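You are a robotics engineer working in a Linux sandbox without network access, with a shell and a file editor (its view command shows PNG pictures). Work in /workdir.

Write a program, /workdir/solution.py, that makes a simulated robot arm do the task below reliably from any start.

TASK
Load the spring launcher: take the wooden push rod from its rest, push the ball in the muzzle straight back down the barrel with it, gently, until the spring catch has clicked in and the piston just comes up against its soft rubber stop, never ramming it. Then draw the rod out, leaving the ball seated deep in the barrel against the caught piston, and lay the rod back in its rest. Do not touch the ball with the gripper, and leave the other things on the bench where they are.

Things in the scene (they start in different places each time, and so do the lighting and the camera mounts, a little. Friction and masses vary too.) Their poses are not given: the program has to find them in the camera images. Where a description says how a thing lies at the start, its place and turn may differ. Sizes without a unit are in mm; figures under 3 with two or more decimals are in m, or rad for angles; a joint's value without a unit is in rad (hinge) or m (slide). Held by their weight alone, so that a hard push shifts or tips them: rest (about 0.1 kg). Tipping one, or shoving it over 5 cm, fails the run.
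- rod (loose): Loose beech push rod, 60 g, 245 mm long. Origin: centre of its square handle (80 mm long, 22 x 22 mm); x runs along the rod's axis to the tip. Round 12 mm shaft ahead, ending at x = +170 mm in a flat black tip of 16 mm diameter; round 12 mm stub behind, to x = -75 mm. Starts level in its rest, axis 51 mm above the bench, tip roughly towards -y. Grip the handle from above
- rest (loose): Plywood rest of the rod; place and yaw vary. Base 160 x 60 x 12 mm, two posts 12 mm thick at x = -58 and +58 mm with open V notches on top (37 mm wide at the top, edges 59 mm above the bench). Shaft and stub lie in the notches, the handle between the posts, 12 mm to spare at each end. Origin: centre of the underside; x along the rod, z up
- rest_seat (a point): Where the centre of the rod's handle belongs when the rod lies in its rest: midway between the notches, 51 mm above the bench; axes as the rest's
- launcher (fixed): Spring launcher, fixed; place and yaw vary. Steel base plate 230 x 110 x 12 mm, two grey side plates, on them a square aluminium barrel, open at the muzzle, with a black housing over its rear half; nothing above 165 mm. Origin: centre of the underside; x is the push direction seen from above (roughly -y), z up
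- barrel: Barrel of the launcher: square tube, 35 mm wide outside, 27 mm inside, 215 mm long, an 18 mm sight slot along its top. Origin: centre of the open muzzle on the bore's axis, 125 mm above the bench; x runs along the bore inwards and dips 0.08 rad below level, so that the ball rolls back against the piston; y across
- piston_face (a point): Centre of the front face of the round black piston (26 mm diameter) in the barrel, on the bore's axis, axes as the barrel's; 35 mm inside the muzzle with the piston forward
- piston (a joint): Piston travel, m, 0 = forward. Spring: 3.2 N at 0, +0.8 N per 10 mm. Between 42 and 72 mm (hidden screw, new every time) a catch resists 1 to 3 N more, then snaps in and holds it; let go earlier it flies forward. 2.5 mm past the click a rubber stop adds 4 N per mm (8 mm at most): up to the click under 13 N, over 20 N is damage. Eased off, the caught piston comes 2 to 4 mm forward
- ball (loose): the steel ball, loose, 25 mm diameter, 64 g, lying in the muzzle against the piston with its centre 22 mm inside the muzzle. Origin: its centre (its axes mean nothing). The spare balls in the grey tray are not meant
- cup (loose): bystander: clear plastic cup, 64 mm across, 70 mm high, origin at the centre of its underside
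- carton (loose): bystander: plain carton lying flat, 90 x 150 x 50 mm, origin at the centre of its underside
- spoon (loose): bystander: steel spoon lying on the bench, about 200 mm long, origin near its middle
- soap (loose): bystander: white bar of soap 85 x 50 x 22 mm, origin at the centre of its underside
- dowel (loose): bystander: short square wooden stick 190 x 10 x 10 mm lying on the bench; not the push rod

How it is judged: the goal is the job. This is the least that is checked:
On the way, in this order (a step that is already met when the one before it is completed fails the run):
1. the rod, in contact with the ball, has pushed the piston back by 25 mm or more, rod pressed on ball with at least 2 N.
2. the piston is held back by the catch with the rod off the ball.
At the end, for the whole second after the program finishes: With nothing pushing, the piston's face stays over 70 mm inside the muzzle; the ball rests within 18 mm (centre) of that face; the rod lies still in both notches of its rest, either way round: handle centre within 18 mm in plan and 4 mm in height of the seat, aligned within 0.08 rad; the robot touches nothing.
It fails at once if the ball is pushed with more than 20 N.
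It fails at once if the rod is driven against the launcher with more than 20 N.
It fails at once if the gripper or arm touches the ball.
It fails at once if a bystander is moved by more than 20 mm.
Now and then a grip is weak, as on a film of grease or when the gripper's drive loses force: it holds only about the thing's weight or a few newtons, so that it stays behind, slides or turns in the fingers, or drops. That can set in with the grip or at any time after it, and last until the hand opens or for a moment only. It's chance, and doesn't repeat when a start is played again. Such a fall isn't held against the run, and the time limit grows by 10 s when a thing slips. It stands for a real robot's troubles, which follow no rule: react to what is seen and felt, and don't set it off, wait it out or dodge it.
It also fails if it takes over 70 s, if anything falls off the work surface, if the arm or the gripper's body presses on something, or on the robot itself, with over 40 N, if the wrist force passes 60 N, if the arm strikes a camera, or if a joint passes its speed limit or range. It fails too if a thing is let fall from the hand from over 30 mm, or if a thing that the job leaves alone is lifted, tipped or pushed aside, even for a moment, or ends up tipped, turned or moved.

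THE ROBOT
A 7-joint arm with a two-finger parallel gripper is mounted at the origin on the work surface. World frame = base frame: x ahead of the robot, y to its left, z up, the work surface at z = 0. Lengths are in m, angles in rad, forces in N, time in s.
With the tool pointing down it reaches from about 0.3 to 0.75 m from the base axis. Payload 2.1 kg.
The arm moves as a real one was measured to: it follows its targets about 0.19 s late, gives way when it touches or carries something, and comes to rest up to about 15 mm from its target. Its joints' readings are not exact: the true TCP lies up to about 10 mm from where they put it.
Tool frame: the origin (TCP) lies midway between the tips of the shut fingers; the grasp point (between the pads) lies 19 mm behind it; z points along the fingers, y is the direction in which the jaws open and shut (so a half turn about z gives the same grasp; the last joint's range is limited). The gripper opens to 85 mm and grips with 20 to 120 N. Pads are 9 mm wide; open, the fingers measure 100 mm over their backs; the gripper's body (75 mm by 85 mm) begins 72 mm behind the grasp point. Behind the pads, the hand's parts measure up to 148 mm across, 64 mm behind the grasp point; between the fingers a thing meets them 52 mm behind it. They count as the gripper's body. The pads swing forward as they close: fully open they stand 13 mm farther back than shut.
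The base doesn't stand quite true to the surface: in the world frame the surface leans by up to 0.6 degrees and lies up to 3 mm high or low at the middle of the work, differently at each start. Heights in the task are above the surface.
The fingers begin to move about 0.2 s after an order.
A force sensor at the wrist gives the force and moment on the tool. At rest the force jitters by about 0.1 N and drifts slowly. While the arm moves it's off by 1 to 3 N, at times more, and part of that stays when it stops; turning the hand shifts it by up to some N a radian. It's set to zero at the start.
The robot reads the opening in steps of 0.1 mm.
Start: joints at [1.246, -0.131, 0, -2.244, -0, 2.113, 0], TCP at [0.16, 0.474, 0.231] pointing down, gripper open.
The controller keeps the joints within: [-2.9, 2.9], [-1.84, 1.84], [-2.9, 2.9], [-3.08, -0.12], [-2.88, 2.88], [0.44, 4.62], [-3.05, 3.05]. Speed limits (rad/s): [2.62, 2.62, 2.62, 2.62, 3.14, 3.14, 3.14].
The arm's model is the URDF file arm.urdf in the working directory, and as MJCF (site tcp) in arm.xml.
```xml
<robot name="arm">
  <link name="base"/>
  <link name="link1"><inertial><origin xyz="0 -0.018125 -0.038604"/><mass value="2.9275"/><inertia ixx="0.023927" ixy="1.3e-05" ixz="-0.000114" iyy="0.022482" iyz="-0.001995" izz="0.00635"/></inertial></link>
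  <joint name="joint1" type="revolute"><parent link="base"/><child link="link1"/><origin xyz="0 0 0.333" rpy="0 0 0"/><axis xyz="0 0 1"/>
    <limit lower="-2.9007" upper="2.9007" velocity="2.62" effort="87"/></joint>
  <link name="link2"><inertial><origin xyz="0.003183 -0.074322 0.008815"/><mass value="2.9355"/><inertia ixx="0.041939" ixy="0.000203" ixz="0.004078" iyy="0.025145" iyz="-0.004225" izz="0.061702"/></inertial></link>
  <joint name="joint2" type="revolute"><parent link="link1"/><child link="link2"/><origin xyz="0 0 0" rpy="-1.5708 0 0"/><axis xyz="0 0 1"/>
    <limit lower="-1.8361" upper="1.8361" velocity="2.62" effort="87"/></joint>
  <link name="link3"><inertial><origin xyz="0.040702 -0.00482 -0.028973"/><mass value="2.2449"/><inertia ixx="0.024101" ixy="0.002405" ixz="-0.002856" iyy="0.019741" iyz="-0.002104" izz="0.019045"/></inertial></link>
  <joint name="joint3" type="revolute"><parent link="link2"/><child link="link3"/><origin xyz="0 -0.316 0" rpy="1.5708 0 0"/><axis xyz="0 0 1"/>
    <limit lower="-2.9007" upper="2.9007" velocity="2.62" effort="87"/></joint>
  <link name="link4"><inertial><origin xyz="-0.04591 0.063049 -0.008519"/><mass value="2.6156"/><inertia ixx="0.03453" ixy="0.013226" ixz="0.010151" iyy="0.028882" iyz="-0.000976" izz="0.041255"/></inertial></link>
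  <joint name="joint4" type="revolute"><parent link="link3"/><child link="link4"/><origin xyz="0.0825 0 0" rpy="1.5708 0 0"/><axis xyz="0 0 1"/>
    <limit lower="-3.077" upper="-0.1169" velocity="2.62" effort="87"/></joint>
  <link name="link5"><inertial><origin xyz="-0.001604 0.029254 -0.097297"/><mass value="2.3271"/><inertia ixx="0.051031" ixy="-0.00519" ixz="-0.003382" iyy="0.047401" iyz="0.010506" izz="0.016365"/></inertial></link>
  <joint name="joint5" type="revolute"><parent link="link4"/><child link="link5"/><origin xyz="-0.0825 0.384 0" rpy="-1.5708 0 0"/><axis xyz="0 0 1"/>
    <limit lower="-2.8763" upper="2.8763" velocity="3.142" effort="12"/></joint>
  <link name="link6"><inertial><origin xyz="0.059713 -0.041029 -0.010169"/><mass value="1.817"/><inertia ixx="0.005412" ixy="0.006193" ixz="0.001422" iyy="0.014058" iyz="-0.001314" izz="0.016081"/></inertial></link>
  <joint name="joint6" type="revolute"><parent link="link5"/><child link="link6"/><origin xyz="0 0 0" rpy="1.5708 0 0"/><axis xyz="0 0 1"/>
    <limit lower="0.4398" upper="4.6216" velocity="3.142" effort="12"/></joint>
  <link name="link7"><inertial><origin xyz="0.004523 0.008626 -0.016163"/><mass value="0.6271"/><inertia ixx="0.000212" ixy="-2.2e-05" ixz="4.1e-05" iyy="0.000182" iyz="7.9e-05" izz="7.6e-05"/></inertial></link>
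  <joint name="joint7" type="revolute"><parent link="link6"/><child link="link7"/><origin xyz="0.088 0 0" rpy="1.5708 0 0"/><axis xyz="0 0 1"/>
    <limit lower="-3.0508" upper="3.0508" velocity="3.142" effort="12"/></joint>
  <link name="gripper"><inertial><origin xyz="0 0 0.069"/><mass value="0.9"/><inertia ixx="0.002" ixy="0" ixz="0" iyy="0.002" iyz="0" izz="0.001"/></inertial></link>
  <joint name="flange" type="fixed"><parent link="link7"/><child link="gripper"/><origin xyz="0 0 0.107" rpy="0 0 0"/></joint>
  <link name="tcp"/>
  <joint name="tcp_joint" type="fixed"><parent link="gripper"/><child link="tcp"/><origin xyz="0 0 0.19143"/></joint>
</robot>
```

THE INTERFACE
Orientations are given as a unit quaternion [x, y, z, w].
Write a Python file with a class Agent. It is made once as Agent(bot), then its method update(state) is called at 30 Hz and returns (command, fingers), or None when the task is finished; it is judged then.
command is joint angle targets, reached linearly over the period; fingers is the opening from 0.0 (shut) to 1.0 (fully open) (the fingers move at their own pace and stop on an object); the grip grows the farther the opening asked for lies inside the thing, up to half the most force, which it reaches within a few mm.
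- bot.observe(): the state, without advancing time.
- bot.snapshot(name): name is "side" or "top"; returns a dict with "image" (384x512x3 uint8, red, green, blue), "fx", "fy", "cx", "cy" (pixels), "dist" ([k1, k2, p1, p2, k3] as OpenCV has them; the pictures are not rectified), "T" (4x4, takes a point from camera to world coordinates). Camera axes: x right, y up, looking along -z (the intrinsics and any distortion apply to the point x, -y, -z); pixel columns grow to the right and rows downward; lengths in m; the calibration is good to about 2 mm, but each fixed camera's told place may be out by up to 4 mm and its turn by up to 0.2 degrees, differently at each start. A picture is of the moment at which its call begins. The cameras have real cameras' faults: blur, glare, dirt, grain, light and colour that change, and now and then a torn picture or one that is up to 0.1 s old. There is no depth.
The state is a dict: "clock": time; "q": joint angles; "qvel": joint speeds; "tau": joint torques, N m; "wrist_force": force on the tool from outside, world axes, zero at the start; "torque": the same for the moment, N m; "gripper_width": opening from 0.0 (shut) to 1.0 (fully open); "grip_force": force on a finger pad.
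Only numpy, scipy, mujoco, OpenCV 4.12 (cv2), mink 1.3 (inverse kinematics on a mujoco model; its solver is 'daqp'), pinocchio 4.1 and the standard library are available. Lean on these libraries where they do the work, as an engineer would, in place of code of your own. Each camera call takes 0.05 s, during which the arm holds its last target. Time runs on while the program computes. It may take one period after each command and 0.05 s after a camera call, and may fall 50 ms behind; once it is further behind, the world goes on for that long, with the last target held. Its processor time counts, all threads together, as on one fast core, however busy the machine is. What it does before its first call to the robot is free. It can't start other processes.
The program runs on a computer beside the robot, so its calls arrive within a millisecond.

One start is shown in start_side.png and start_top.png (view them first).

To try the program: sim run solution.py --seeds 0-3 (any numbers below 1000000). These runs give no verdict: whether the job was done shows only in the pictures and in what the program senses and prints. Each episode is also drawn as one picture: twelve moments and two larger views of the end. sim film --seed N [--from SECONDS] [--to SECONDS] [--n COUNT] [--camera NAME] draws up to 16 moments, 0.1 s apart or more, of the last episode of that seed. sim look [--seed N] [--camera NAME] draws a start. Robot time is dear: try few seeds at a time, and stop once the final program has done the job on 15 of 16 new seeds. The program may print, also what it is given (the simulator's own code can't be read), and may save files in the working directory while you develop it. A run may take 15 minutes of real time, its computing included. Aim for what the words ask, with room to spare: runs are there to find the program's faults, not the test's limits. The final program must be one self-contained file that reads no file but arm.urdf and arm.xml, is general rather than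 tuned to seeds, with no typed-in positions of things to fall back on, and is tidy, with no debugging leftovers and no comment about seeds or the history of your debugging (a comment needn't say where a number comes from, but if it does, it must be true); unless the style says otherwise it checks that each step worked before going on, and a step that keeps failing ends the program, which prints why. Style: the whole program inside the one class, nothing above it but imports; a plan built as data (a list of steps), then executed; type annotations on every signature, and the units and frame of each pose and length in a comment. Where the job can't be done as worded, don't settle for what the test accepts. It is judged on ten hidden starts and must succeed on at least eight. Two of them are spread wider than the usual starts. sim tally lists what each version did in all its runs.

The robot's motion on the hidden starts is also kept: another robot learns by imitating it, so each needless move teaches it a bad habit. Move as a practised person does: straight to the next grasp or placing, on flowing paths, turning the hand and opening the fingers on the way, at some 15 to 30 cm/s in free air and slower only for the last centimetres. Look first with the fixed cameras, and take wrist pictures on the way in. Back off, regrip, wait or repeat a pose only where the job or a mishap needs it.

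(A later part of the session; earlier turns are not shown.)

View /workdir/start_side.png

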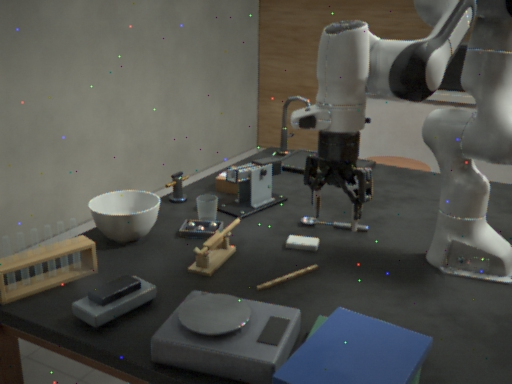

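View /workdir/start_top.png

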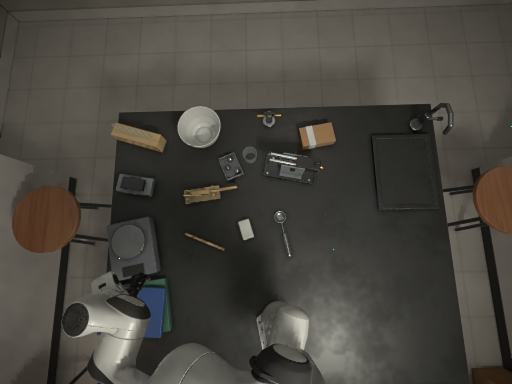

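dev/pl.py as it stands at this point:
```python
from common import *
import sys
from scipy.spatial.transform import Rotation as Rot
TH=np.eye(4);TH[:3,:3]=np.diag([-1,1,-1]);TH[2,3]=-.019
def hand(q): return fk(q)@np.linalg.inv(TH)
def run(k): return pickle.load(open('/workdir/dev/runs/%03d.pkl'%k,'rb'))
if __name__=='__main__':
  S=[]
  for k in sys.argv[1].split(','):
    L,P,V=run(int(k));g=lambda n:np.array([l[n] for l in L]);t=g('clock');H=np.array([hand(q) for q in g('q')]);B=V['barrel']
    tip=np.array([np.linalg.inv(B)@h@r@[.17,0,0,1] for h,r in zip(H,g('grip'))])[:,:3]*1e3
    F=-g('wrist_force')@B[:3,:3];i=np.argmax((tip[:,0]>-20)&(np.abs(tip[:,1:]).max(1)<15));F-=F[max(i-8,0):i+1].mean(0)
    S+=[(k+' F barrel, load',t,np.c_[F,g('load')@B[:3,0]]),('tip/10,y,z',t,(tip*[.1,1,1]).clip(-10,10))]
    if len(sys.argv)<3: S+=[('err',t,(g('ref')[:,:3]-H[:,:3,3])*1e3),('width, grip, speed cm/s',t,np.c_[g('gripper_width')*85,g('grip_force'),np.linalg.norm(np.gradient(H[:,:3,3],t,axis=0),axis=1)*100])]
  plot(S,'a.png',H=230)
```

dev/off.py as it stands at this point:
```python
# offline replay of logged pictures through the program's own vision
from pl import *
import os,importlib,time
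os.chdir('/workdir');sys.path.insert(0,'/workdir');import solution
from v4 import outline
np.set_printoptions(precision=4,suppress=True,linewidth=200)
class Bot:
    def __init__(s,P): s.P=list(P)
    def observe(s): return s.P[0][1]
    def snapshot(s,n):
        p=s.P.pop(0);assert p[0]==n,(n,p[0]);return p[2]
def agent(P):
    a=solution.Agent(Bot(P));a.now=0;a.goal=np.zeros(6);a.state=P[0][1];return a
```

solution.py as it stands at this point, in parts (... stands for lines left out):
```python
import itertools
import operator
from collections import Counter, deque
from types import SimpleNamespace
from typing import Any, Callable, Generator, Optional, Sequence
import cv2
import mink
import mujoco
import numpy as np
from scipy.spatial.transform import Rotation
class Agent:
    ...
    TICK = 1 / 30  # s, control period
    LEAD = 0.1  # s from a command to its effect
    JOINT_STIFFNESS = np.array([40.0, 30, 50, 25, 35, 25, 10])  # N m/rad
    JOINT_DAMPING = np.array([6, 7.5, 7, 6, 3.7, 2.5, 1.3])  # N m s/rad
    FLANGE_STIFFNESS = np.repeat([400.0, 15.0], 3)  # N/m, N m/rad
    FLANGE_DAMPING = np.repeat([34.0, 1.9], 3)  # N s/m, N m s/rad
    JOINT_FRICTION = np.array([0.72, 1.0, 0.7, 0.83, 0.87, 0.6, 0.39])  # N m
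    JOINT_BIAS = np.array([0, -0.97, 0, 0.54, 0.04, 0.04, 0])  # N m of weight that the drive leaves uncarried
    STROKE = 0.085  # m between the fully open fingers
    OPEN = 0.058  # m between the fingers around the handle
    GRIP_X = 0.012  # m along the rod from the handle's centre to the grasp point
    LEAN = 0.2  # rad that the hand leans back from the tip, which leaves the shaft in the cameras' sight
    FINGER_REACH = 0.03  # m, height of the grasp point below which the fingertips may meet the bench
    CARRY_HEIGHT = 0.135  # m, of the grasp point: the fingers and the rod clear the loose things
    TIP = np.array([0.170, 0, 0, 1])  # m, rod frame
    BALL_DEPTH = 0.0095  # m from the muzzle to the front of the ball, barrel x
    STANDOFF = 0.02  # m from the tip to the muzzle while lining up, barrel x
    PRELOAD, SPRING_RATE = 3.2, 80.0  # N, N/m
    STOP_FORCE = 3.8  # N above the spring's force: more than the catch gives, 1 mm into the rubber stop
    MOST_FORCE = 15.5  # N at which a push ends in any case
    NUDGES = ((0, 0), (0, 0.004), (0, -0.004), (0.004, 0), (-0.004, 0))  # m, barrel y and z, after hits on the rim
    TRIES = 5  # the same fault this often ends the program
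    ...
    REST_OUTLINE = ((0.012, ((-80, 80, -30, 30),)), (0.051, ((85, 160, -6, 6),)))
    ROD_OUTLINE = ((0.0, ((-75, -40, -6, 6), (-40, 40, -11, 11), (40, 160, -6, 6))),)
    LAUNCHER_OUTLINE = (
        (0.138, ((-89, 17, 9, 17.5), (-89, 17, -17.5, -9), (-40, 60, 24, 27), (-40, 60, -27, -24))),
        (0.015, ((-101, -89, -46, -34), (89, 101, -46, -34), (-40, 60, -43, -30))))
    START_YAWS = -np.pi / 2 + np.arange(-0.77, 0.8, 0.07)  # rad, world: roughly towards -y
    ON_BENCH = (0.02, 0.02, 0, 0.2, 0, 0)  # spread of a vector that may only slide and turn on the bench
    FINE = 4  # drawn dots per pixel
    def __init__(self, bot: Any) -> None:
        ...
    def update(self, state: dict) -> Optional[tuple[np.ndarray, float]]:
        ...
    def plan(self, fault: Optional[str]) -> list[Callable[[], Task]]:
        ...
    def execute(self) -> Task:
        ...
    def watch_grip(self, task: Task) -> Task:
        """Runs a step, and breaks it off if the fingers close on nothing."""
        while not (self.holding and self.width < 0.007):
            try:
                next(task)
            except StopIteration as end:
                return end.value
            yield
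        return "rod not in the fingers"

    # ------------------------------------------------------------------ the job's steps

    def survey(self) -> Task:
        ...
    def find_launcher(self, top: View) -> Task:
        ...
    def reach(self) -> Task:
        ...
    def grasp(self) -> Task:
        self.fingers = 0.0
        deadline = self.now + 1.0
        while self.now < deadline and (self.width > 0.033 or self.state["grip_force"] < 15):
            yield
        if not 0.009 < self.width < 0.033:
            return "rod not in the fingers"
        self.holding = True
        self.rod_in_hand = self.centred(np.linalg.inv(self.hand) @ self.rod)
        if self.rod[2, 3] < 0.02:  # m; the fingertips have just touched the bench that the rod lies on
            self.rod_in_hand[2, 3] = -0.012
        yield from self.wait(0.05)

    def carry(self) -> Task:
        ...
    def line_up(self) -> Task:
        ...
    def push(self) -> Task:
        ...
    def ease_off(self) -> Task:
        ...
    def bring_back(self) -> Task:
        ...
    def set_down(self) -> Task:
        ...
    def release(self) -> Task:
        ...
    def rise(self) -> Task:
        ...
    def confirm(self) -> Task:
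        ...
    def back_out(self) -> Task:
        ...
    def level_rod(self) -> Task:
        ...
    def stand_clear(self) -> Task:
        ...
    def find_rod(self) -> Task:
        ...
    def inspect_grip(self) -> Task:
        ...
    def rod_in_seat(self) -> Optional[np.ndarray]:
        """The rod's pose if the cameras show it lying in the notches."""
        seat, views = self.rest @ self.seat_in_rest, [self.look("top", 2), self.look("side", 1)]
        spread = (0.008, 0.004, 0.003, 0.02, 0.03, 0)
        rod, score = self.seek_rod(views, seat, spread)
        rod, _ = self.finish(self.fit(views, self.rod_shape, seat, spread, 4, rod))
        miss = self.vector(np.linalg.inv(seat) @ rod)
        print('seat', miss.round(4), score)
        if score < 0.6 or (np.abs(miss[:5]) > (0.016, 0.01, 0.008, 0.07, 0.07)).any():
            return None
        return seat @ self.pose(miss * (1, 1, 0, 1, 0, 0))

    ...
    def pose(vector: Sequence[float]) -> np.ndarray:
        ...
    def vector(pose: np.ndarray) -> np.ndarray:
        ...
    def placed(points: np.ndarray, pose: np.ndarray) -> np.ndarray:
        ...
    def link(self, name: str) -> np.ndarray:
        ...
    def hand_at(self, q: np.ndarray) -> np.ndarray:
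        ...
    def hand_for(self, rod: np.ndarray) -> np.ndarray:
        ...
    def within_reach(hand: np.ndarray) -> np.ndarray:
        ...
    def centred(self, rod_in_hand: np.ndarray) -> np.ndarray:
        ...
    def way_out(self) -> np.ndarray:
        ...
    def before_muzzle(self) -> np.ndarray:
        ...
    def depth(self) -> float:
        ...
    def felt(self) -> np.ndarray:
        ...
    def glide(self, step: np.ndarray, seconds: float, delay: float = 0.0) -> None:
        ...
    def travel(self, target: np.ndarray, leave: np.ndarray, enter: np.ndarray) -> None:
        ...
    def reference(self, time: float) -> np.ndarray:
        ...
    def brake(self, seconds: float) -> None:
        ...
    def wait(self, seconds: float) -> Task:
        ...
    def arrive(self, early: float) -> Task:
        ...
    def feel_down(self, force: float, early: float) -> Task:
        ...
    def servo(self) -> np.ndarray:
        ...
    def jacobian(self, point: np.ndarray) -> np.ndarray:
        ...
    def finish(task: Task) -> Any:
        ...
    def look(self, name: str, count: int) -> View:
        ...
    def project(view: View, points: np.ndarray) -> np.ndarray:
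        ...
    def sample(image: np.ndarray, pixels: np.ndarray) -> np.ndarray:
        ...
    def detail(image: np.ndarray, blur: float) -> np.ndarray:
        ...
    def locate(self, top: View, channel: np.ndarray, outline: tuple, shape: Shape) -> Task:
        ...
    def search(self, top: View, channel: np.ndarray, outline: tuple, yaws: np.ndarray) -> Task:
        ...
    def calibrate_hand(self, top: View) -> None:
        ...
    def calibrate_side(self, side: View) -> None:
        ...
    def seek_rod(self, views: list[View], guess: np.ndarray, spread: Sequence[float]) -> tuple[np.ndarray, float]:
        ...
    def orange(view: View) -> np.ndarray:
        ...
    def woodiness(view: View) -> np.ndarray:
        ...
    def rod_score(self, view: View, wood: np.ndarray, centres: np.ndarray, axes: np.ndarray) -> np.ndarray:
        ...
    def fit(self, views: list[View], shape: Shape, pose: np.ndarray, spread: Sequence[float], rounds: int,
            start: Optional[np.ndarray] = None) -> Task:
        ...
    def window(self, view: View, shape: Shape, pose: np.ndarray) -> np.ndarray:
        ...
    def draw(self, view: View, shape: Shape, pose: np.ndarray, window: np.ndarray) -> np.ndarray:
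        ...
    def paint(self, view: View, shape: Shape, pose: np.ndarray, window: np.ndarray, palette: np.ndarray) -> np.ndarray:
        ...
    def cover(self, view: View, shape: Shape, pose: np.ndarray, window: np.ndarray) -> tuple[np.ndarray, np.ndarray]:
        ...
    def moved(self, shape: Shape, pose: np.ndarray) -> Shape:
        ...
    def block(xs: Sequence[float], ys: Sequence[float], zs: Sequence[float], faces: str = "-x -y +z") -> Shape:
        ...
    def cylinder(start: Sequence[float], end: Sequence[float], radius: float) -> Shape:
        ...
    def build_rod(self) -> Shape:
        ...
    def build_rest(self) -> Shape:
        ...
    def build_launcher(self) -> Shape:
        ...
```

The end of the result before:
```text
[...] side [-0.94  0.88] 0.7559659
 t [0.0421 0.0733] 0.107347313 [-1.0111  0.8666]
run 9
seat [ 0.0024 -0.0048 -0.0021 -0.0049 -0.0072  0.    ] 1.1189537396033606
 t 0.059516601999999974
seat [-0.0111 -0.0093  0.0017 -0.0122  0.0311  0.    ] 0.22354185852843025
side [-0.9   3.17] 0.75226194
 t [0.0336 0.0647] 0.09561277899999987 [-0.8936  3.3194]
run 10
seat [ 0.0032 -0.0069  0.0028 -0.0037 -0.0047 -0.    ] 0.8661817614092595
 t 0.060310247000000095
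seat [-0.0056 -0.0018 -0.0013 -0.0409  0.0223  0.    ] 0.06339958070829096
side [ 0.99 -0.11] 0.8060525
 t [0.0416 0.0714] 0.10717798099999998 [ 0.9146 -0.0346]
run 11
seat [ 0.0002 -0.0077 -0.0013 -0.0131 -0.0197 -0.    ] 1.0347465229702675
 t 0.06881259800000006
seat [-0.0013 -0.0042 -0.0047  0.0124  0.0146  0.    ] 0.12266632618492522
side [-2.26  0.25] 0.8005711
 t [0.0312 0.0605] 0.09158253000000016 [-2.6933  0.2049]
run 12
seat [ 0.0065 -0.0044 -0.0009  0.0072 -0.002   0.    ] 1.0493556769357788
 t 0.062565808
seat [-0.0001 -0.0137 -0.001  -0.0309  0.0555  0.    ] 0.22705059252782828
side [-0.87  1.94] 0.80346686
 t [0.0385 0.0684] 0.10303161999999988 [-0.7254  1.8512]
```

```bash
cd /workdir; cat > dev/e4.py <<'E'
exec(open('dev/e1.py').read())
rep("if score < 0.6 or (np.abs(miss[:5]) > (0.016, 0.01, 0.008, 0.07, 0.07)).any():","if score < 0.5 or (np.abs(miss[:5]) > (0.025, 0.011, 0.009, 0.07, 0.065)).any():")
rep("return seat @ self.pose(miss * (1, 1, 0, 1, 0, 0))","return seat @ self.pose([np.clip(miss[0], -0.008, 0.008), miss[1], 0, miss[3], 0, 0])")
save()
E
python dev/e4.py; cat > dev/inj.py <<'E'

_L = Agent
class Agent(_L):
    step_name = ''; t_step = 0; t_inj = None; over = False
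    def watch_grip(s, task):
        s.step_name = task.__name__; s.t_step = s.now
        return (yield from super().watch_grip(task))
    def update(s, st):
        step, delay, dur, width = MODE
        act = s.t_inj is not None and not s.over
        if act: real = st['grip_force']; st = dict(st, grip_force=58. if st['gripper_width'] < .3 else 0.)
        r = super().update(st)
        if r is None: return r
        if s.t_inj is None and s.step_name == step and s.now - s.t_step >= delay:
            s.t_inj = s.now; print('INJECT', round(s.now, 2)); act = True; real = 0
            if width is None: s.barrel[2, 3] += .009; s.over = True; return r
        if act:
            if s.now - s.t_inj > dur or r[1] > .5: s.over = True; print('inject ends', round(s.now, 2), 'grip', real, st['gripper_width'] * 85)
            else: r = r[0], width / 85
        return r
E
cat > dev/inj.sh <<'E'
cd /workdir; (cat solution.py dev/tail.py; echo "MODE=$2"; cat dev/inj.py) > dev/inj_$1.py; sim run dev/inj_$1.py --seeds $1-$1 | grep -v -e locate -e '^1 run' -e seek
E
bash dev/inj.sh 12 "('grasp',0,1.6,24)" > dev/o1 & bash dev/inj.sh 13 "('carry',0.9,.3,30)" > dev/o2 & bash dev/inj.sh 14 "('line_up',0,99,21.6)" > dev/o3 & wait; cat dev/o1 dev/o2 dev/o3
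```

```text
seed 12: ran (6.14 s, 0.14 s of it while the program computed)
  peaks (forces smoothed over 0.04 s; joint_speed as a share of its limit): {'wrist_N': 1.14, 'joint_speed': 0.23}
  printed:
    cap [-0.004  0.     0.   ] 0.6527687
    INJECT 2.88
    inject ends 4.51 grip 0.0 23.951288056206085
    4.8 s, carry: rod not in the fingers
    4.8 s, release: rod not in the fingers
    4.8 s, release: rod not in the fingers
    4.8 s, release: rod not in the fingers
    4.8 s, release: rod not in the fingers
    Giving up: rod not in the fingers, 5 times.
    log 13
seed 12 drawn, picture: /workdir/pics/film_33_12.png
seed 13: ran (6.57 s, 0.13 s of it while the program computed)
  peaks (forces smoothed over 0.04 s; joint_speed as a share of its limit): {'wrist_N': 2.18, 'joint_speed': 0.3}
  printed:
    cap [-0.004  0.002  0.   ] 0.38081214
    INJECT 4.57
    inject ends 4.9 grip 0.0 29.93911007025761
    5.3 s, carry: rod not in the fingers
    5.3 s, release: rod not in the fingers
    5.3 s, release: rod not in the fingers
    5.3 s, release: rod not in the fingers
    5.3 s, release: rod not in the fingers
    Giving up: rod not in the fingers, 5 times.
    log 14
seed 13 drawn, picture: /workdir/pics/film_31_13.png
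seed 14: ran (18.07 s, 0.15 s of it while the program computed)
  peaks (forces smoothed over 0.04 s; joint_speed as a share of its limit): {'wrist_N': 13.92, 'joint_speed': 0.34}
  printed:
    cap [-0.008  0.004  0.   ] 0.5347365
    side [-1.   -0.75] 0.63513917
    INJECT 6.35
    grip [-0.0107  0.0049  0.0039  0.0014  0.1986  0.0003]
    touch 0.006470704207409306
    stop 0.0682940556255725 12.646794372508428 0.07309642767592006
    eased -0.5640980849554733
    down True 0.0007159242100566454
    inject ends 15.42 grip 9.39588949084282 21.65807962529274
    seat [-0.0036  0.006   0.0073 -0.0432  0.0209  0.    ] 1.084346854322964
    16.8 s: the launcher is loaded and the rod is back in its rest.
    log 15
seed 14 drawn, picture: /workdir/pics/film_32_14.png
```

```bash
cd /workdir; cat > dev/e5.py <<'E'
exec(open('dev/e1.py').read())
rep('''            yield
        return "rod not in the fingers"

    # ---''','''            yield
        self.holding = False
        return "rod not in the fingers"

    # ---''')
save()
E
python dev/e5.py; bash dev/inj.sh 12 "('grasp',0,1.6,24)" > dev/o1 & bash dev/inj.sh 13 "('carry',0.9,.3,30)" > dev/o2 & bash dev/inj.sh 15 "('line_up',0,99,21.88)" > dev/o3 & wait; cat dev/o1 dev/o2 dev/o3
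```

```text
seed 12: ran (28.58 s, 0.6 s of it while the program computed)
  peaks (forces smoothed over 0.04 s; joint_speed as a share of its limit): {'wrist_N': 13.96, 'joint_speed': 0.27}
  printed:
    cap [-0.004  0.     0.   ] 0.6538735
    INJECT 2.93
    inject ends 4.57 grip 0.0 23.951288056206085
    4.9 s, carry: rod not in the fingers
    side [-2.12 -0.92] 0.76816547
    found [ 3.870e-01  2.750e-01  6.000e-02 -1.695e+00  4.300e-02 -1.000e-03] 0.9320326801389456
    cap [0.    0.001 0.   ] 0.66339165
    side [-2.08 -0.91] 0.7798184
    grip [-1.930e-02 -1.000e-04 -7.000e-04 -1.100e-03  2.154e-01 -2.000e-04]
    touch 0.00971171430836798
    stop 0.07684660926535945 13.106299943369477 -0.10207524082311092
    eased -0.48073191587226044
    down True 0.010939178258174365
    23.5 s, set_down: rod met the rest early
    side [-2.04 -0.9 ] 0.7055762
    down True 0.004039834147417626
    seat [-0.0007  0.0033 -0.     -0.0316 -0.02    0.    ] 0.800121792347289
    27.3 s: the launcher is loaded and the rod is back in its rest.
    log 17
seed 12 drawn, picture: /workdir/pics/film_35_12.png
seed 13: ran (26.74 s, 0.39 s of it while the program computed)
  peaks (forces smoothed over 0.04 s; joint_speed as a share of its limit): {'wrist_N': 11.89, 'joint_speed': 0.3}
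  printed:
    cap [-0.004  0.002  0.   ] 0.38241798
    INJECT 4.59
    inject ends 4.92 grip 0.0 29.93911007025761
    5.3 s, carry: rod not in the fingers
    side [1.08 0.78] 0.80467415
    found [ 0.578  0.194  0.013 -1.808 -0.069 -0.   ] 1.8090879221757254
    cap [0.001 0.001 0.   ] 0.40143222
    side [1.14 0.67] 0.7960615
    grip [-1.450e-02  2.000e-04 -2.130e-02  3.000e-04  2.034e-01  0.000e+00]
    touch 0.01061596515622748
    stop 0.04713747452121264 11.16225499833814 0.17046887078313944
    eased -0.7594250297627618
    down True 0.00036083365841435566
    seat [ 0.0023 -0.0002 -0.0003  0.0145 -0.     -0.    ] 1.2011140694077582
    25.4 s: the launcher is loaded and the rod is back in its rest.
    log 16
seed 13 drawn, picture: /workdir/pics/film_34_13.png
seed 15: ran (39.81 s, 0.72 s of it while the program computed)
  peaks (forces smoothed over 0.04 s; joint_speed as a share of its limit): {'wrist_N': 27.56, 'joint_speed': 0.94}
  printed:
    cap [-0.005  0.003  0.   ] 0.5491375
    side [0.96 1.89] 0.7337289
    INJECT 6.23
    grip [-0.012  -0.0029  0.0063 -0.0025  0.1996 -0.0005]
    8.3 s, push: rod slid under the push
    side [0.95 1.86] 0.73637235
    down False -0.008869382636884589
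    inject ends 14.37 grip 1.8992293998599052 21.912880562060884
    seat [ 0.003   0.0013  0.003  -0.0322 -0.0049  0.    ] 0.399172171122498
    side [0.95 1.83] 0.74321455
    found [ 0.516  0.316  0.012 -1.924 -0.045  0.   ] 1.6491986629035738
    cap [-0.001 -0.001  0.   ] 0.45469564
    side [0.95 1.84] 0.73474956
    grip [-1.750e-02 -1.500e-03 -8.300e-03 -1.000e-03  2.026e-01 -2.000e-04]
    touch 0.00010045830045940507
    stop 0.0005257371713107695 7.234630067829115 0.0
    28.0 s, push: tip hit the rim
    side [0.95 1.84] 0.73147863
    grip [-2.040e-02 -1.800e-03 -7.600e-03 -6.000e-04  1.999e-01 -1.000e-04]
    touch -0.002553810350664626
    stop 0.0005836622823826298 7.6379373908580765 0.0
    30.6 s, push: tip hit the rim
    side [0.94 1.85] 0.72918504
    grip [-0.0201 -0.002  -0.0086  0.0013  0.1886  0.0003]
    touch -0.0028701749071224636
    stop 0.0006315276908668566 7.099376390967852 0.0
    33.2 s, push: tip hit the rim
    side [0.95 1.85] 0.7319467
    grip [-2.090e-02 -2.200e-03 -8.200e-03  2.000e-04  1.869e-01  1.000e-04]
    touch -0.0032079312717328556
    stop 0.00044490505308189543 7.228758048982324 0.0
    35.8 s, push: tip hit the rim
    side [0.95 1.85] 0.73448277
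    grip [-0.0205 -0.002  -0.0085  0.001   0.1927  0.0002]
    touch -0.0027737472753294745
    stop 0.0005290321362543815 7.651656706191068 0.0
    38.5 s, push: tip hit the rim
    Giving up: tip hit the rim, 5 times.
    log 18
seed 15 drawn, picture: /workdir/pics/film_36_15.png
```

```bash
cd /workdir; sim film --seed 15 --from 7 --to 22 --n 16 --camera side; sim film --seed 12 --from 3 --to 6 --n 8 --camera side; cd dev; python pl.py 18,17
```

View /workdir/dev/a.png

```text
picture: /workdir/pics/part_0_15.png
picture: /workdir/pics/part_1_12.png
```

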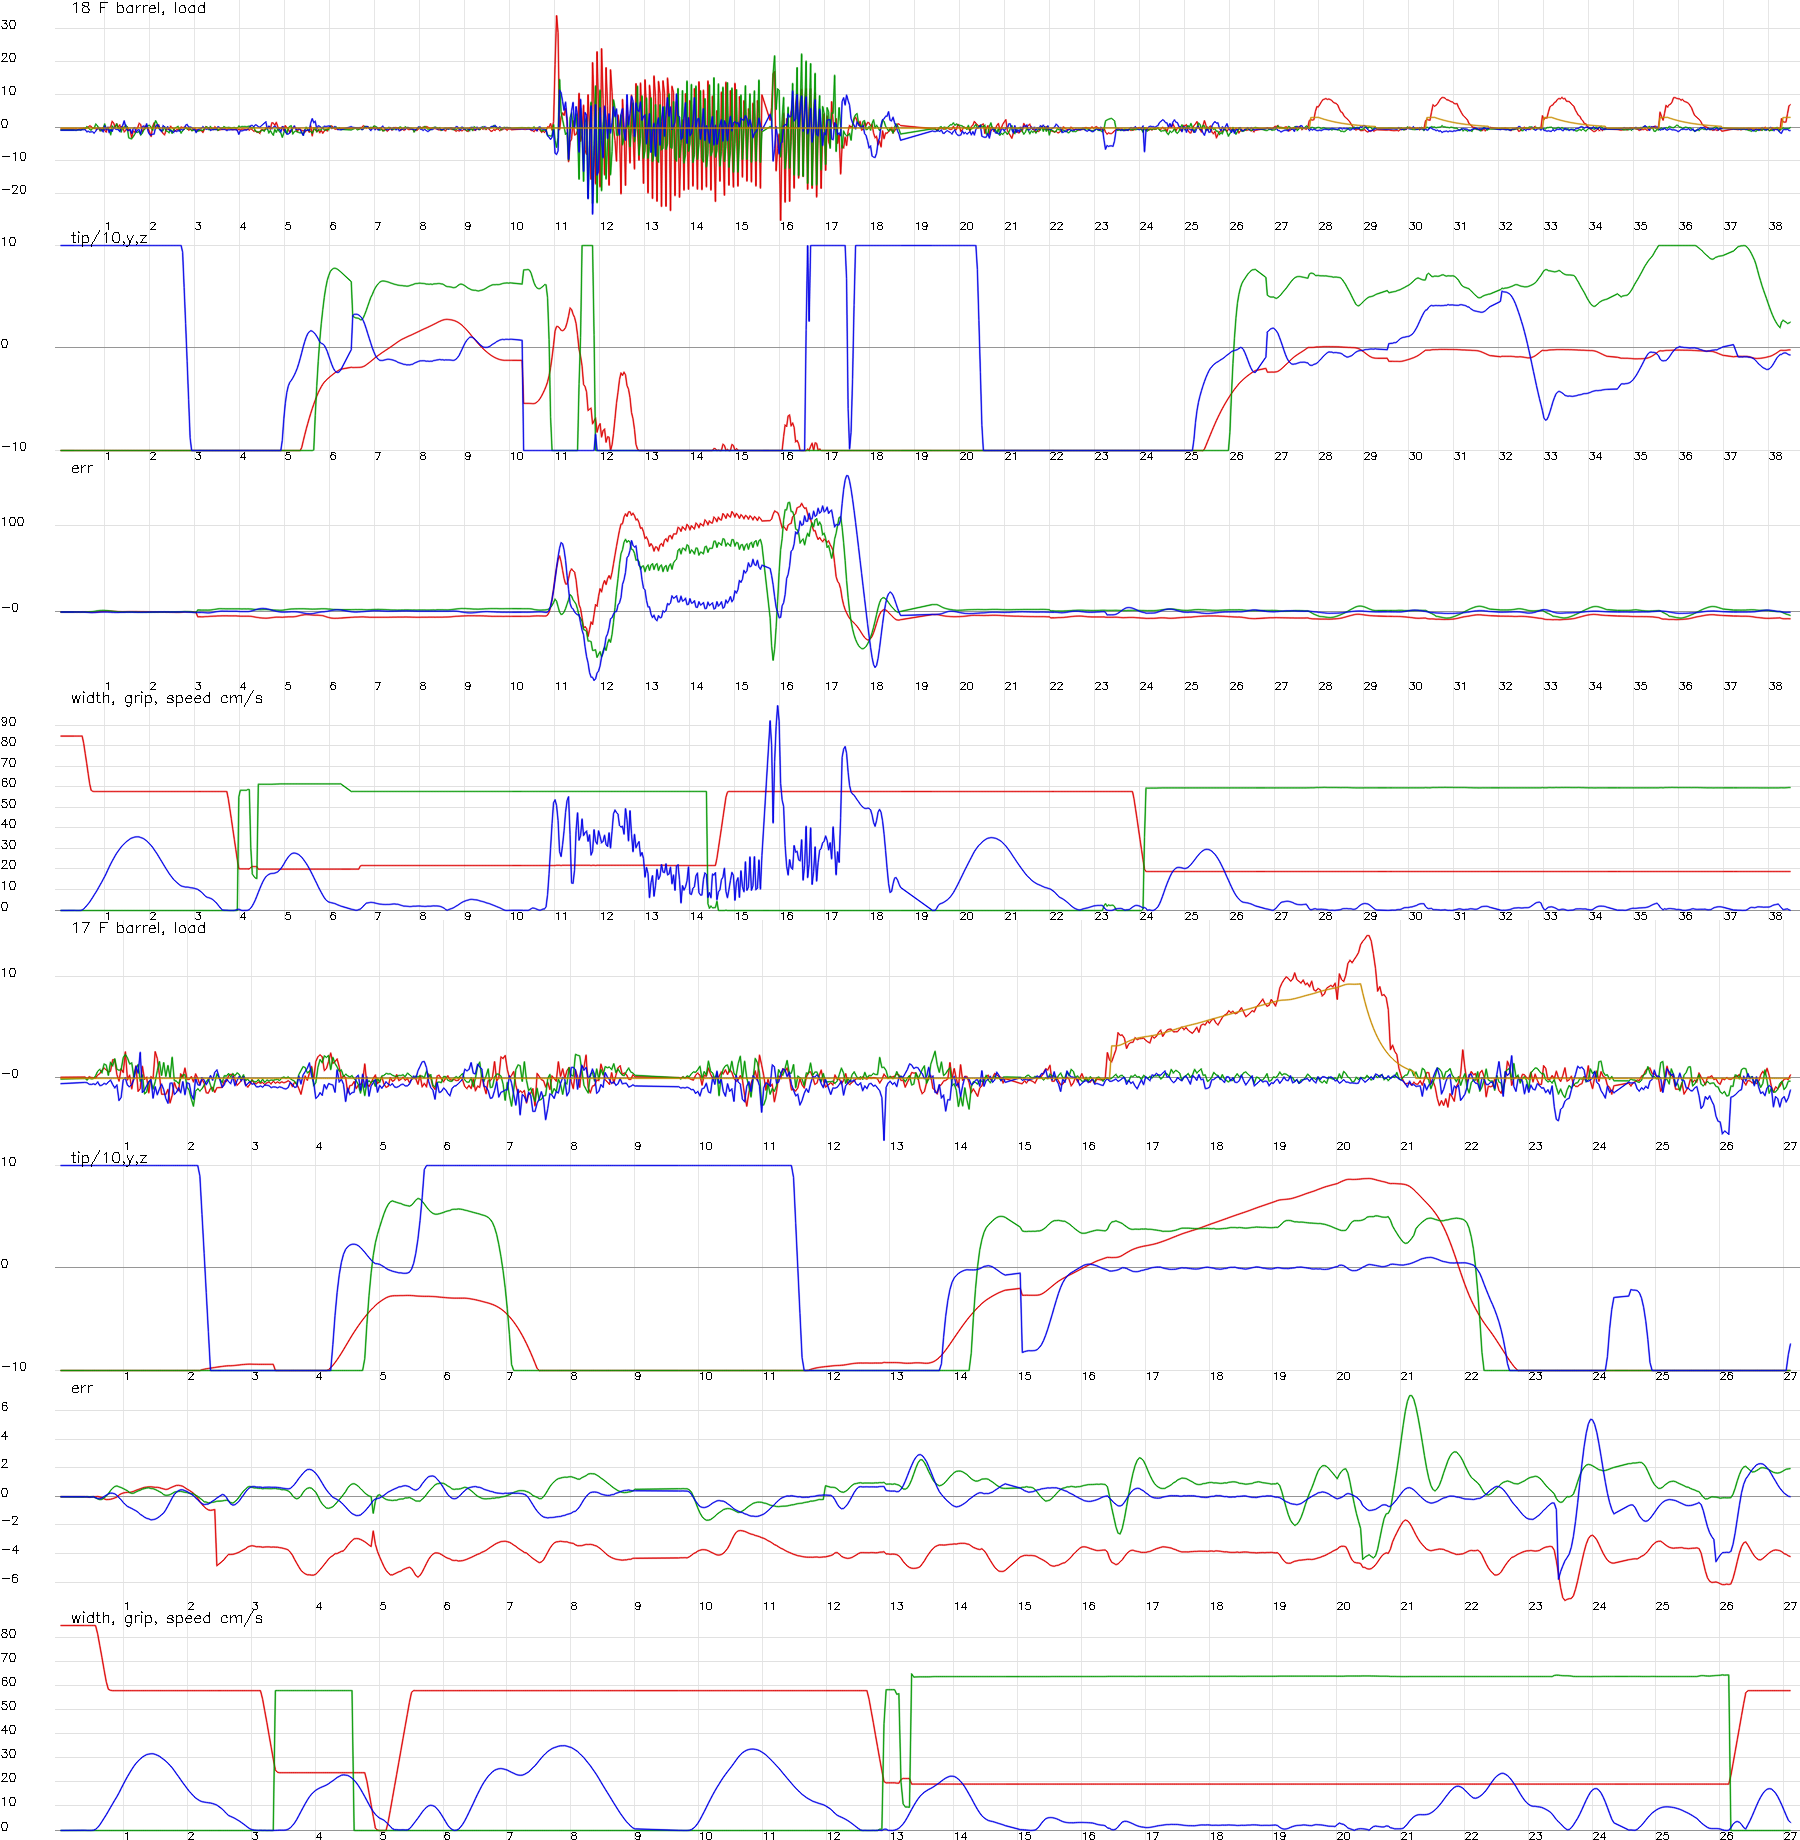

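View /workdir/pics/part_0_15.png

```bash
cd /workdir/dev; cat > t2.py <<'E'
from off import *
np.set_printoptions(precision=2)
for k in range(19):
    L,P,V=run(k);g=lambda n:np.array([l[n] for l in L]);t=g('clock');f=g('grip_force');w=g('gripper_width')*85
    on=(g('fing')==0);on=on&np.roll(on,20);print(k,'grip',f[on].min().round(1) if on.any() else 0,f[on].max().round(1) if on.any() else 0,w[on].min().round(1),w[on].max().round(1))
L,P,V=run(18)
for l in L:
    if 10.1<l['clock']<11.3: print(round(l['clock'],2),l['ref'],l['q'],l['cmd']-l['q'])
for k,a,b in((18,3.8,4.5),(17,12.7,13.5)):
  for l in run(k)[0]:
    if a<l['clock']<b: print(round(l['clock'],2),round(l['gripper_width']*85,1),round(l['grip_force'],1),l['fing'],l['wrist_force'],l['ref'][2]*1e3)
E
python t2.py
```

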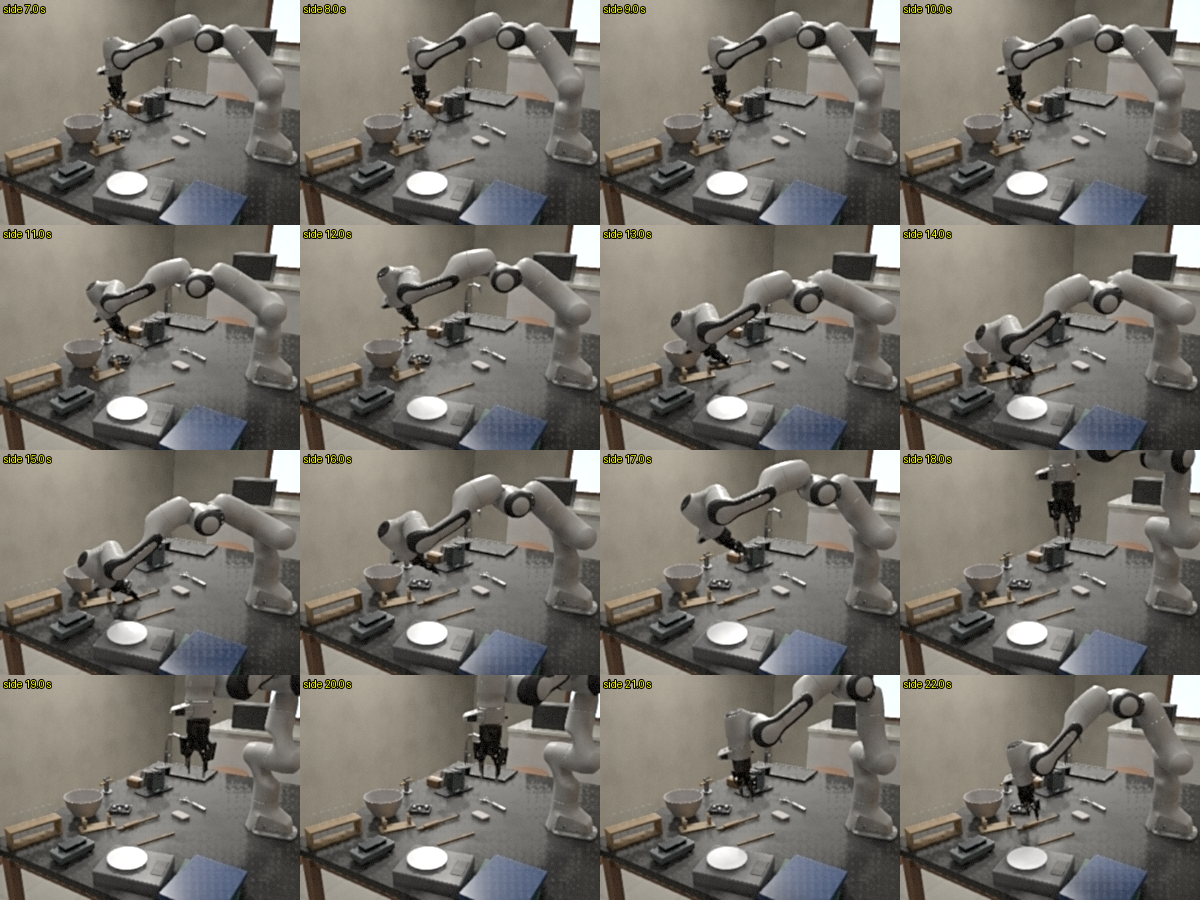

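```text
0 grip 58.6 58.7 20.1 20.1
1 grip 58.6 58.8 20.3 20.3
2 grip 20.5 58.8 20.1 21.3
3 grip 58.6 59.7 20.0 20.0
4 grip 58.6 59.1 20.1 20.1
5 grip 58.6 59.0 20.3 20.3
6 grip 58.6 58.9 20.3 20.3
7 grip 58.6 59.1 20.3 20.3
8 grip 58.6 59.9 20.3 20.3
9 grip 58.6 59.2 20.1 20.1
10 grip 58.6 59.5 20.1 20.1
11 grip 58.6 59.3 20.0 20.0
12 grip 58.6 59.2 20.3 20.3
13 grip 0.0 58.0 10.7 24.0
14 grip 0.0 58.6 11.7 29.9
15 grip 58.0 58.6 20.1 21.7
16 grip 0.0 60.8 11.7 29.9
17 grip 0.0 64.9 10.7 24.0
18 grip 15.6 61.7 19.0 22.0
10.27 [ 0.72  0.11  0.13 -1.82 -0.12  0.  ] [ 0.19  0.77 -0.   -1.24 -0.12  1.95 -1.09] [ 0.    0.01  0.    0.04  0.02 -0.03  0.01]
10.3 [ 0.72  0.11  0.13 -1.82 -0.12  0.  ] [ 0.19  0.77  0.   -1.24 -0.12  1.95 -1.09] [ 0.    0.02  0.    0.04  0.01 -0.03  0.01]
10.33 [ 0.72  0.11  0.13 -1.82 -0.12  0.  ] [ 0.19  0.77  0.   -1.24 -0.12  1.95 -1.09] [ 0.01  0.02  0.    0.05 -0.   -0.03  0.02]
10.37 [ 0.72  0.11  0.13 -1.82 -0.12  0.  ] [ 0.19  0.77 -0.   -1.24 -0.12  1.95 -1.09] [ 0.01  0.03 -0.    0.06 -0.02 -0.04  0.03]
10.4 [ 0.72  0.11  0.13 -1.82 -0.12  0.  ] [ 0.19  0.77 -0.   -1.24 -0.12  1.95 -1.09] [ 0.02  0.04 -0.    0.08 -0.03 -0.05  0.04]
10.43 [ 0.72  0.11  0.13 -1.82 -0.12  0.  ] [ 0.19  0.77  0.   -1.24 -0.12  1.95 -1.09] [ 0.02  0.06 -0.    0.1  -0.04 -0.06  0.05]
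10.47 [ 0.72  0.11  0.13 -1.82 -0.12  0.  ] [ 0.19  0.77 -0.   -1.24 -0.12  1.95 -1.08] [ 0.03  0.07 -0.    0.12 -0.05 -0.08  0.05]
10.5 [ 0.72  0.11  0.13 -1.82 -0.12  0.  ] [ 0.19  0.77  0.   -1.23 -0.12  1.95 -1.08] [ 0.04  0.09 -0.    0.15 -0.07 -0.1   0.06]
10.53 [ 0.72  0.11  0.13 -1.82 -0.13  0.  ] [ 0.19  0.77  0.   -1.23 -0.12  1.94 -1.08] [ 0.04  0.1  -0.01  0.18 -0.09 -0.12  0.07]
10.57 [ 0.72  0.11  0.13 -1.82 -0.13  0.  ] [ 0.19  0.77  0.   -1.22 -0.13  1.94 -1.08] [ 0.05  0.12 -0.01  0.21 -0.11 -0.14  0.08]
10.6 [ 0.72  0.11  0.13 -1.82 -0.14  0.  ] [ 0.19  0.78  0.   -1.21 -0.13  1.93 -1.07] [ 0.06  0.14 -0.01  0.24 -0.13 -0.16  0.09]
10.63 [ 0.72  0.11  0.13 -1.82 -0.16  0.  ] [ 0.2   0.79 -0.   -1.2  -0.14  1.92 -1.06] [ 0.06  0.17 -0.01  0.28 -0.14 -0.19  0.09]
10.67 [ 0.72  0.11  0.13 -1.82 -0.17  0.  ] [ 0.2   0.8   0.   -1.19 -0.16  1.9  -1.06] [ 0.07  0.19 -0.01  0.32 -0.15 -0.21  0.09]
10.7 [ 0.72  0.11  0.13 -1.82 -0.19  0.  ] [ 0.21  0.81  0.   -1.17 -0.17  1.88 -1.05] [ 0.07  0.22 -0.01  0.37 -0.16 -0.24  0.09]
10.73 [ 0.72  0.11  0.13 -1.82 -0.21  0.  ] [ 0.22  0.82  0.   -1.14 -0.19  1.86 -1.04] [ 0.08  0.25 -0.01  0.42 -0.17 -0.27  0.08]
10.77 [ 0.72  0.11  0.13 -1.82 -0.24  0.  ] [ 0.22  0.84  0.   -1.12 -0.21  1.84 -1.02] [ 0.08  0.29 -0.01  0.48 -0.18 -0.3   0.07]
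10.8 [ 0.72  0.11  0.13 -1.82 -0.26  0.  ] [ 0.23  0.85  0.   -1.09 -0.24  1.81 -1.01] [ 0.08  0.33 -0.01  0.55 -0.19 -0.33  0.06]
10.83 [ 0.72  0.11  0.13 -1.82 -0.29  0.  ] [ 0.24  0.87 -0.   -1.05 -0.26  1.77 -1.  ] [ 0.08  0.39 -0.01  0.64 -0.19 -0.36  0.04]
10.87 [ 0.72  0.11  0.13 -1.82 -0.33  0.  ] [ 0.25  0.9  -0.   -1.02 -0.28  1.73 -0.99] [ 0.09  0.46 -0.01  0.78 -0.19 -0.4   0.01]
10.9 [ 0.72  0.11  0.13 -1.82 -0.36  0.  ] [ 0.26  0.93  0.   -0.98 -0.31  1.69 -0.99] [ 0.09  0.59 -0.01  1.02 -0.2  -0.45 -0.05]
10.93 [ 0.72  0.11  0.13 -1.82 -0.39  0.  ] [ 0.27  0.96  0.   -0.95 -0.33  1.64 -0.98] [ 0.1   1.04 -0.01  1.83 -0.22 -0.66 -0.18]
10.97 [ 0.72  0.11  0.13 -1.82 -0.43  0.  ] [ 0.29  0.99  0.   -0.92 -0.36  1.58 -0.98] [ 0.08  0.61 -0.01  1.11 -0.2  -0.41 -0.07]
11.0 [ 0.72  0.11  0.13 -1.82 -0.47  0.  ] [ 0.3   1.03  0.   -0.89 -0.38  1.52 -0.98] [ 0.07  0.14 -0.01  0.33 -0.18 -0.12  0.1 ]
11.03 [ 0.72  0.11  0.13 -1.82 -0.5   0.  ] [ 0.31  1.07  0.01 -0.86 -0.4   1.48 -1.  ] [ 0.07  0.07 -0.02  0.28 -0.22 -0.17  0.06]
11.07 [ 0.72  0.11  0.13 -1.82 -0.54  0.  ] [ 0.32  1.12  0.02 -0.82 -0.42  1.44 -1.02] [ 0.06  0.01 -0.04  0.21 -0.21 -0.12  0.1 ]
11.1 [ 0.72  0.11  0.13 -1.82 -0.58  0.  ] [ 0.34  1.16  0.02 -0.78 -0.44  1.41 -1.01] [ 0.04 -0.11 -0.05  0.03 -0.2  -0.05  0.12]
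11.13 [ 0.72  0.11  0.13 -1.82 -0.61  0.  ] [ 0.36  1.2   0.02 -0.73 -0.48  1.41 -0.97] [ 0.03  0.09 -0.04  0.42 -0.18 -0.27 -0.02]
11.17 [ 0.72  0.11  0.13 -1.82 -0.65  0.  ] [ 0.38  1.24  0.01 -0.67 -0.52  1.41 -0.95] [ 0.01 -0.02 -0.03  0.23 -0.14 -0.25 -0.02]
11.2 [ 0.72  0.11  0.13 -1.82 -0.68  0.  ] [ 0.39  1.26  0.   -0.63 -0.56  1.4  -0.94] [ 0.23 13.28  0.01 24.22 -0.78 -6.67 -4.82]
11.23 [ 0.72  0.11  0.13 -1.82 -0.71  0.  ] [ 0.4   1.26 -0.01 -0.61 -0.59  1.39 -0.93] [-0.01 -0.03  0.02  0.16 -0.04 -0.2  -0.03]
11.27 [ 0.72  0.11  0.13 -1.82 -0.74  0.  ] [ 0.4   1.26 -0.01 -0.58 -0.62  1.35 -0.93] [-0.03 -0.26  0.03 -0.29  0.01 -0.    0.07]
3.83 39.6 0.0 0.0 [-0.64  0.01 -0.13] 50.99999999999999
3.87 34.7 0.0 0.0 [-0.73  0.11 -0.18] 50.99999999999999
3.9 29.7 0.0 0.0 [-0.56  0.07 -0.11] 50.99999999999999
3.93 24.7 0.0 0.0 [-0.64 -0.23 -0.04] 50.99999999999999
3.97 20.4 55.3 0.0 [-1.19  0.11  1.25] 50.99999999999999
4.0 20.3 58.6 0.0 [-0.9  -0.07  0.12] 50.99999999999999
4.03 20.3 58.6 0.0 [-0.99  0.21  0.21] 50.99999999999999
4.07 20.3 58.6 0.0 [-0.99  0.2   0.08] 50.99999999999999
4.1 20.3 58.6 0.0 [-1.03  0.18 -0.07] 50.99999999999999
4.13 20.3 58.6 0.0 [-0.97  0.05 -0.06] 50.99999999999999
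4.17 20.3 58.9 0.0 [-1.01  0.22 -0.29] 51.031013827587266
4.2 20.3 58.9 0.0 [-1.16  0.03 -0.74] 51.234359956775585
4.23 21.0 30.4 0.0 [-0.72  0.39 -1.4 ] 51.74838945068284
4.27 21.4 17.8 0.0 [-0.56 -0.   -1.43] 52.68093030968614
4.3 21.4 16.7 0.0 [-1.   -0.34 -1.1 ] 54.09950750626662
4.33 21.4 15.8 0.0 [ 0.23 -0.41 -1.63] 56.05042999316356
4.37 21.4 15.6 0.0 [ 0.25 -0.98 -1.52] 58.56018434217028
4.4 20.1 61.5 0.0 [ 0.46 -0.99 -1.14] 61.608460694244876
4.43 20.1 61.5 0.0 [ 0.14 -1.36 -1.03] 65.17592552481742
4.47 20.1 61.5 0.0 [ 0.21 -0.1  -1.32] 69.23130084707144
12.73 44.7 0.0 0.0 [-0.55 -0.    0.24] 59.48302403910199
12.77 39.6 0.0 0.0 [-0.46 -0.02  0.15] 59.48302403910199
12.8 34.7 0.0 0.0 [-0.46 -0.13  0.42] 59.48302403910199
12.83 29.7 0.5 0.0 [-2.21 -0.34  0.65] 59.48302403910199
12.87 24.7 0.5 0.0 [-1.17 -0.18  1.36] 59.48302403910199
12.9 20.3 44.3 0.0 [-1.17  0.02  5.62] 59.48302403910199
12.93 19.7 58.3 0.0 [-0.82  0.1   0.37] 59.48302403910199
12.97 19.7 58.4 0.0 [-0.09 -0.07 -0.1 ] 59.48302403910199
13.0 19.7 58.4 0.0 [-0.26  0.06 -0.24] 59.48302403910199
13.03 19.7 58.4 0.0 [-0.03  0.04  0.07] 59.48302403910199
13.07 19.7 58.4 0.0 [-0.12  0.14 -0.1 ] 59.48302403910199
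13.1 19.6 56.5 0.0 [-0.71  0.37  0.31] 59.51366519846999
13.13 19.6 56.7 0.0 [-0.19  0.33 -0.58] 59.71516031616932
13.17 21.1 20.1 0.0 [-0.31 -0.23 -0.74] 60.22601420786833
13.2 21.5 11.1 0.0 [-0.08 -0.22 -0.67] 61.144781733885935
13.23 21.5 9.8 0.0 [ 0.16 -0.92 -1.09] 62.54164063718054
13.27 21.5 9.7 0.0 [-0.14 -0.37 -1.44] 64.46301652704472
13.3 21.5 9.7 0.0 [-0.35  0.1  -1.96] 66.91082922889817
13.33 19.2 64.9 0.0 [ 0.66  0.55 -1.81] 69.87980099205971
13.37 19.2 63.6 0.0 [ 0.57  0.46 -1.46] 73.35002670065039
13.4 19.2 63.6 0.0 [-0.53  0.63 -1.57] 77.2516938122101
13.43 19.2 63.7 0.0 [ 0.02  0.1  -1.58] 81.53180071597761
13.47 19.2 63.7 0.0 [-0.58 -0.92 -1.31] 86.13436595560714
```

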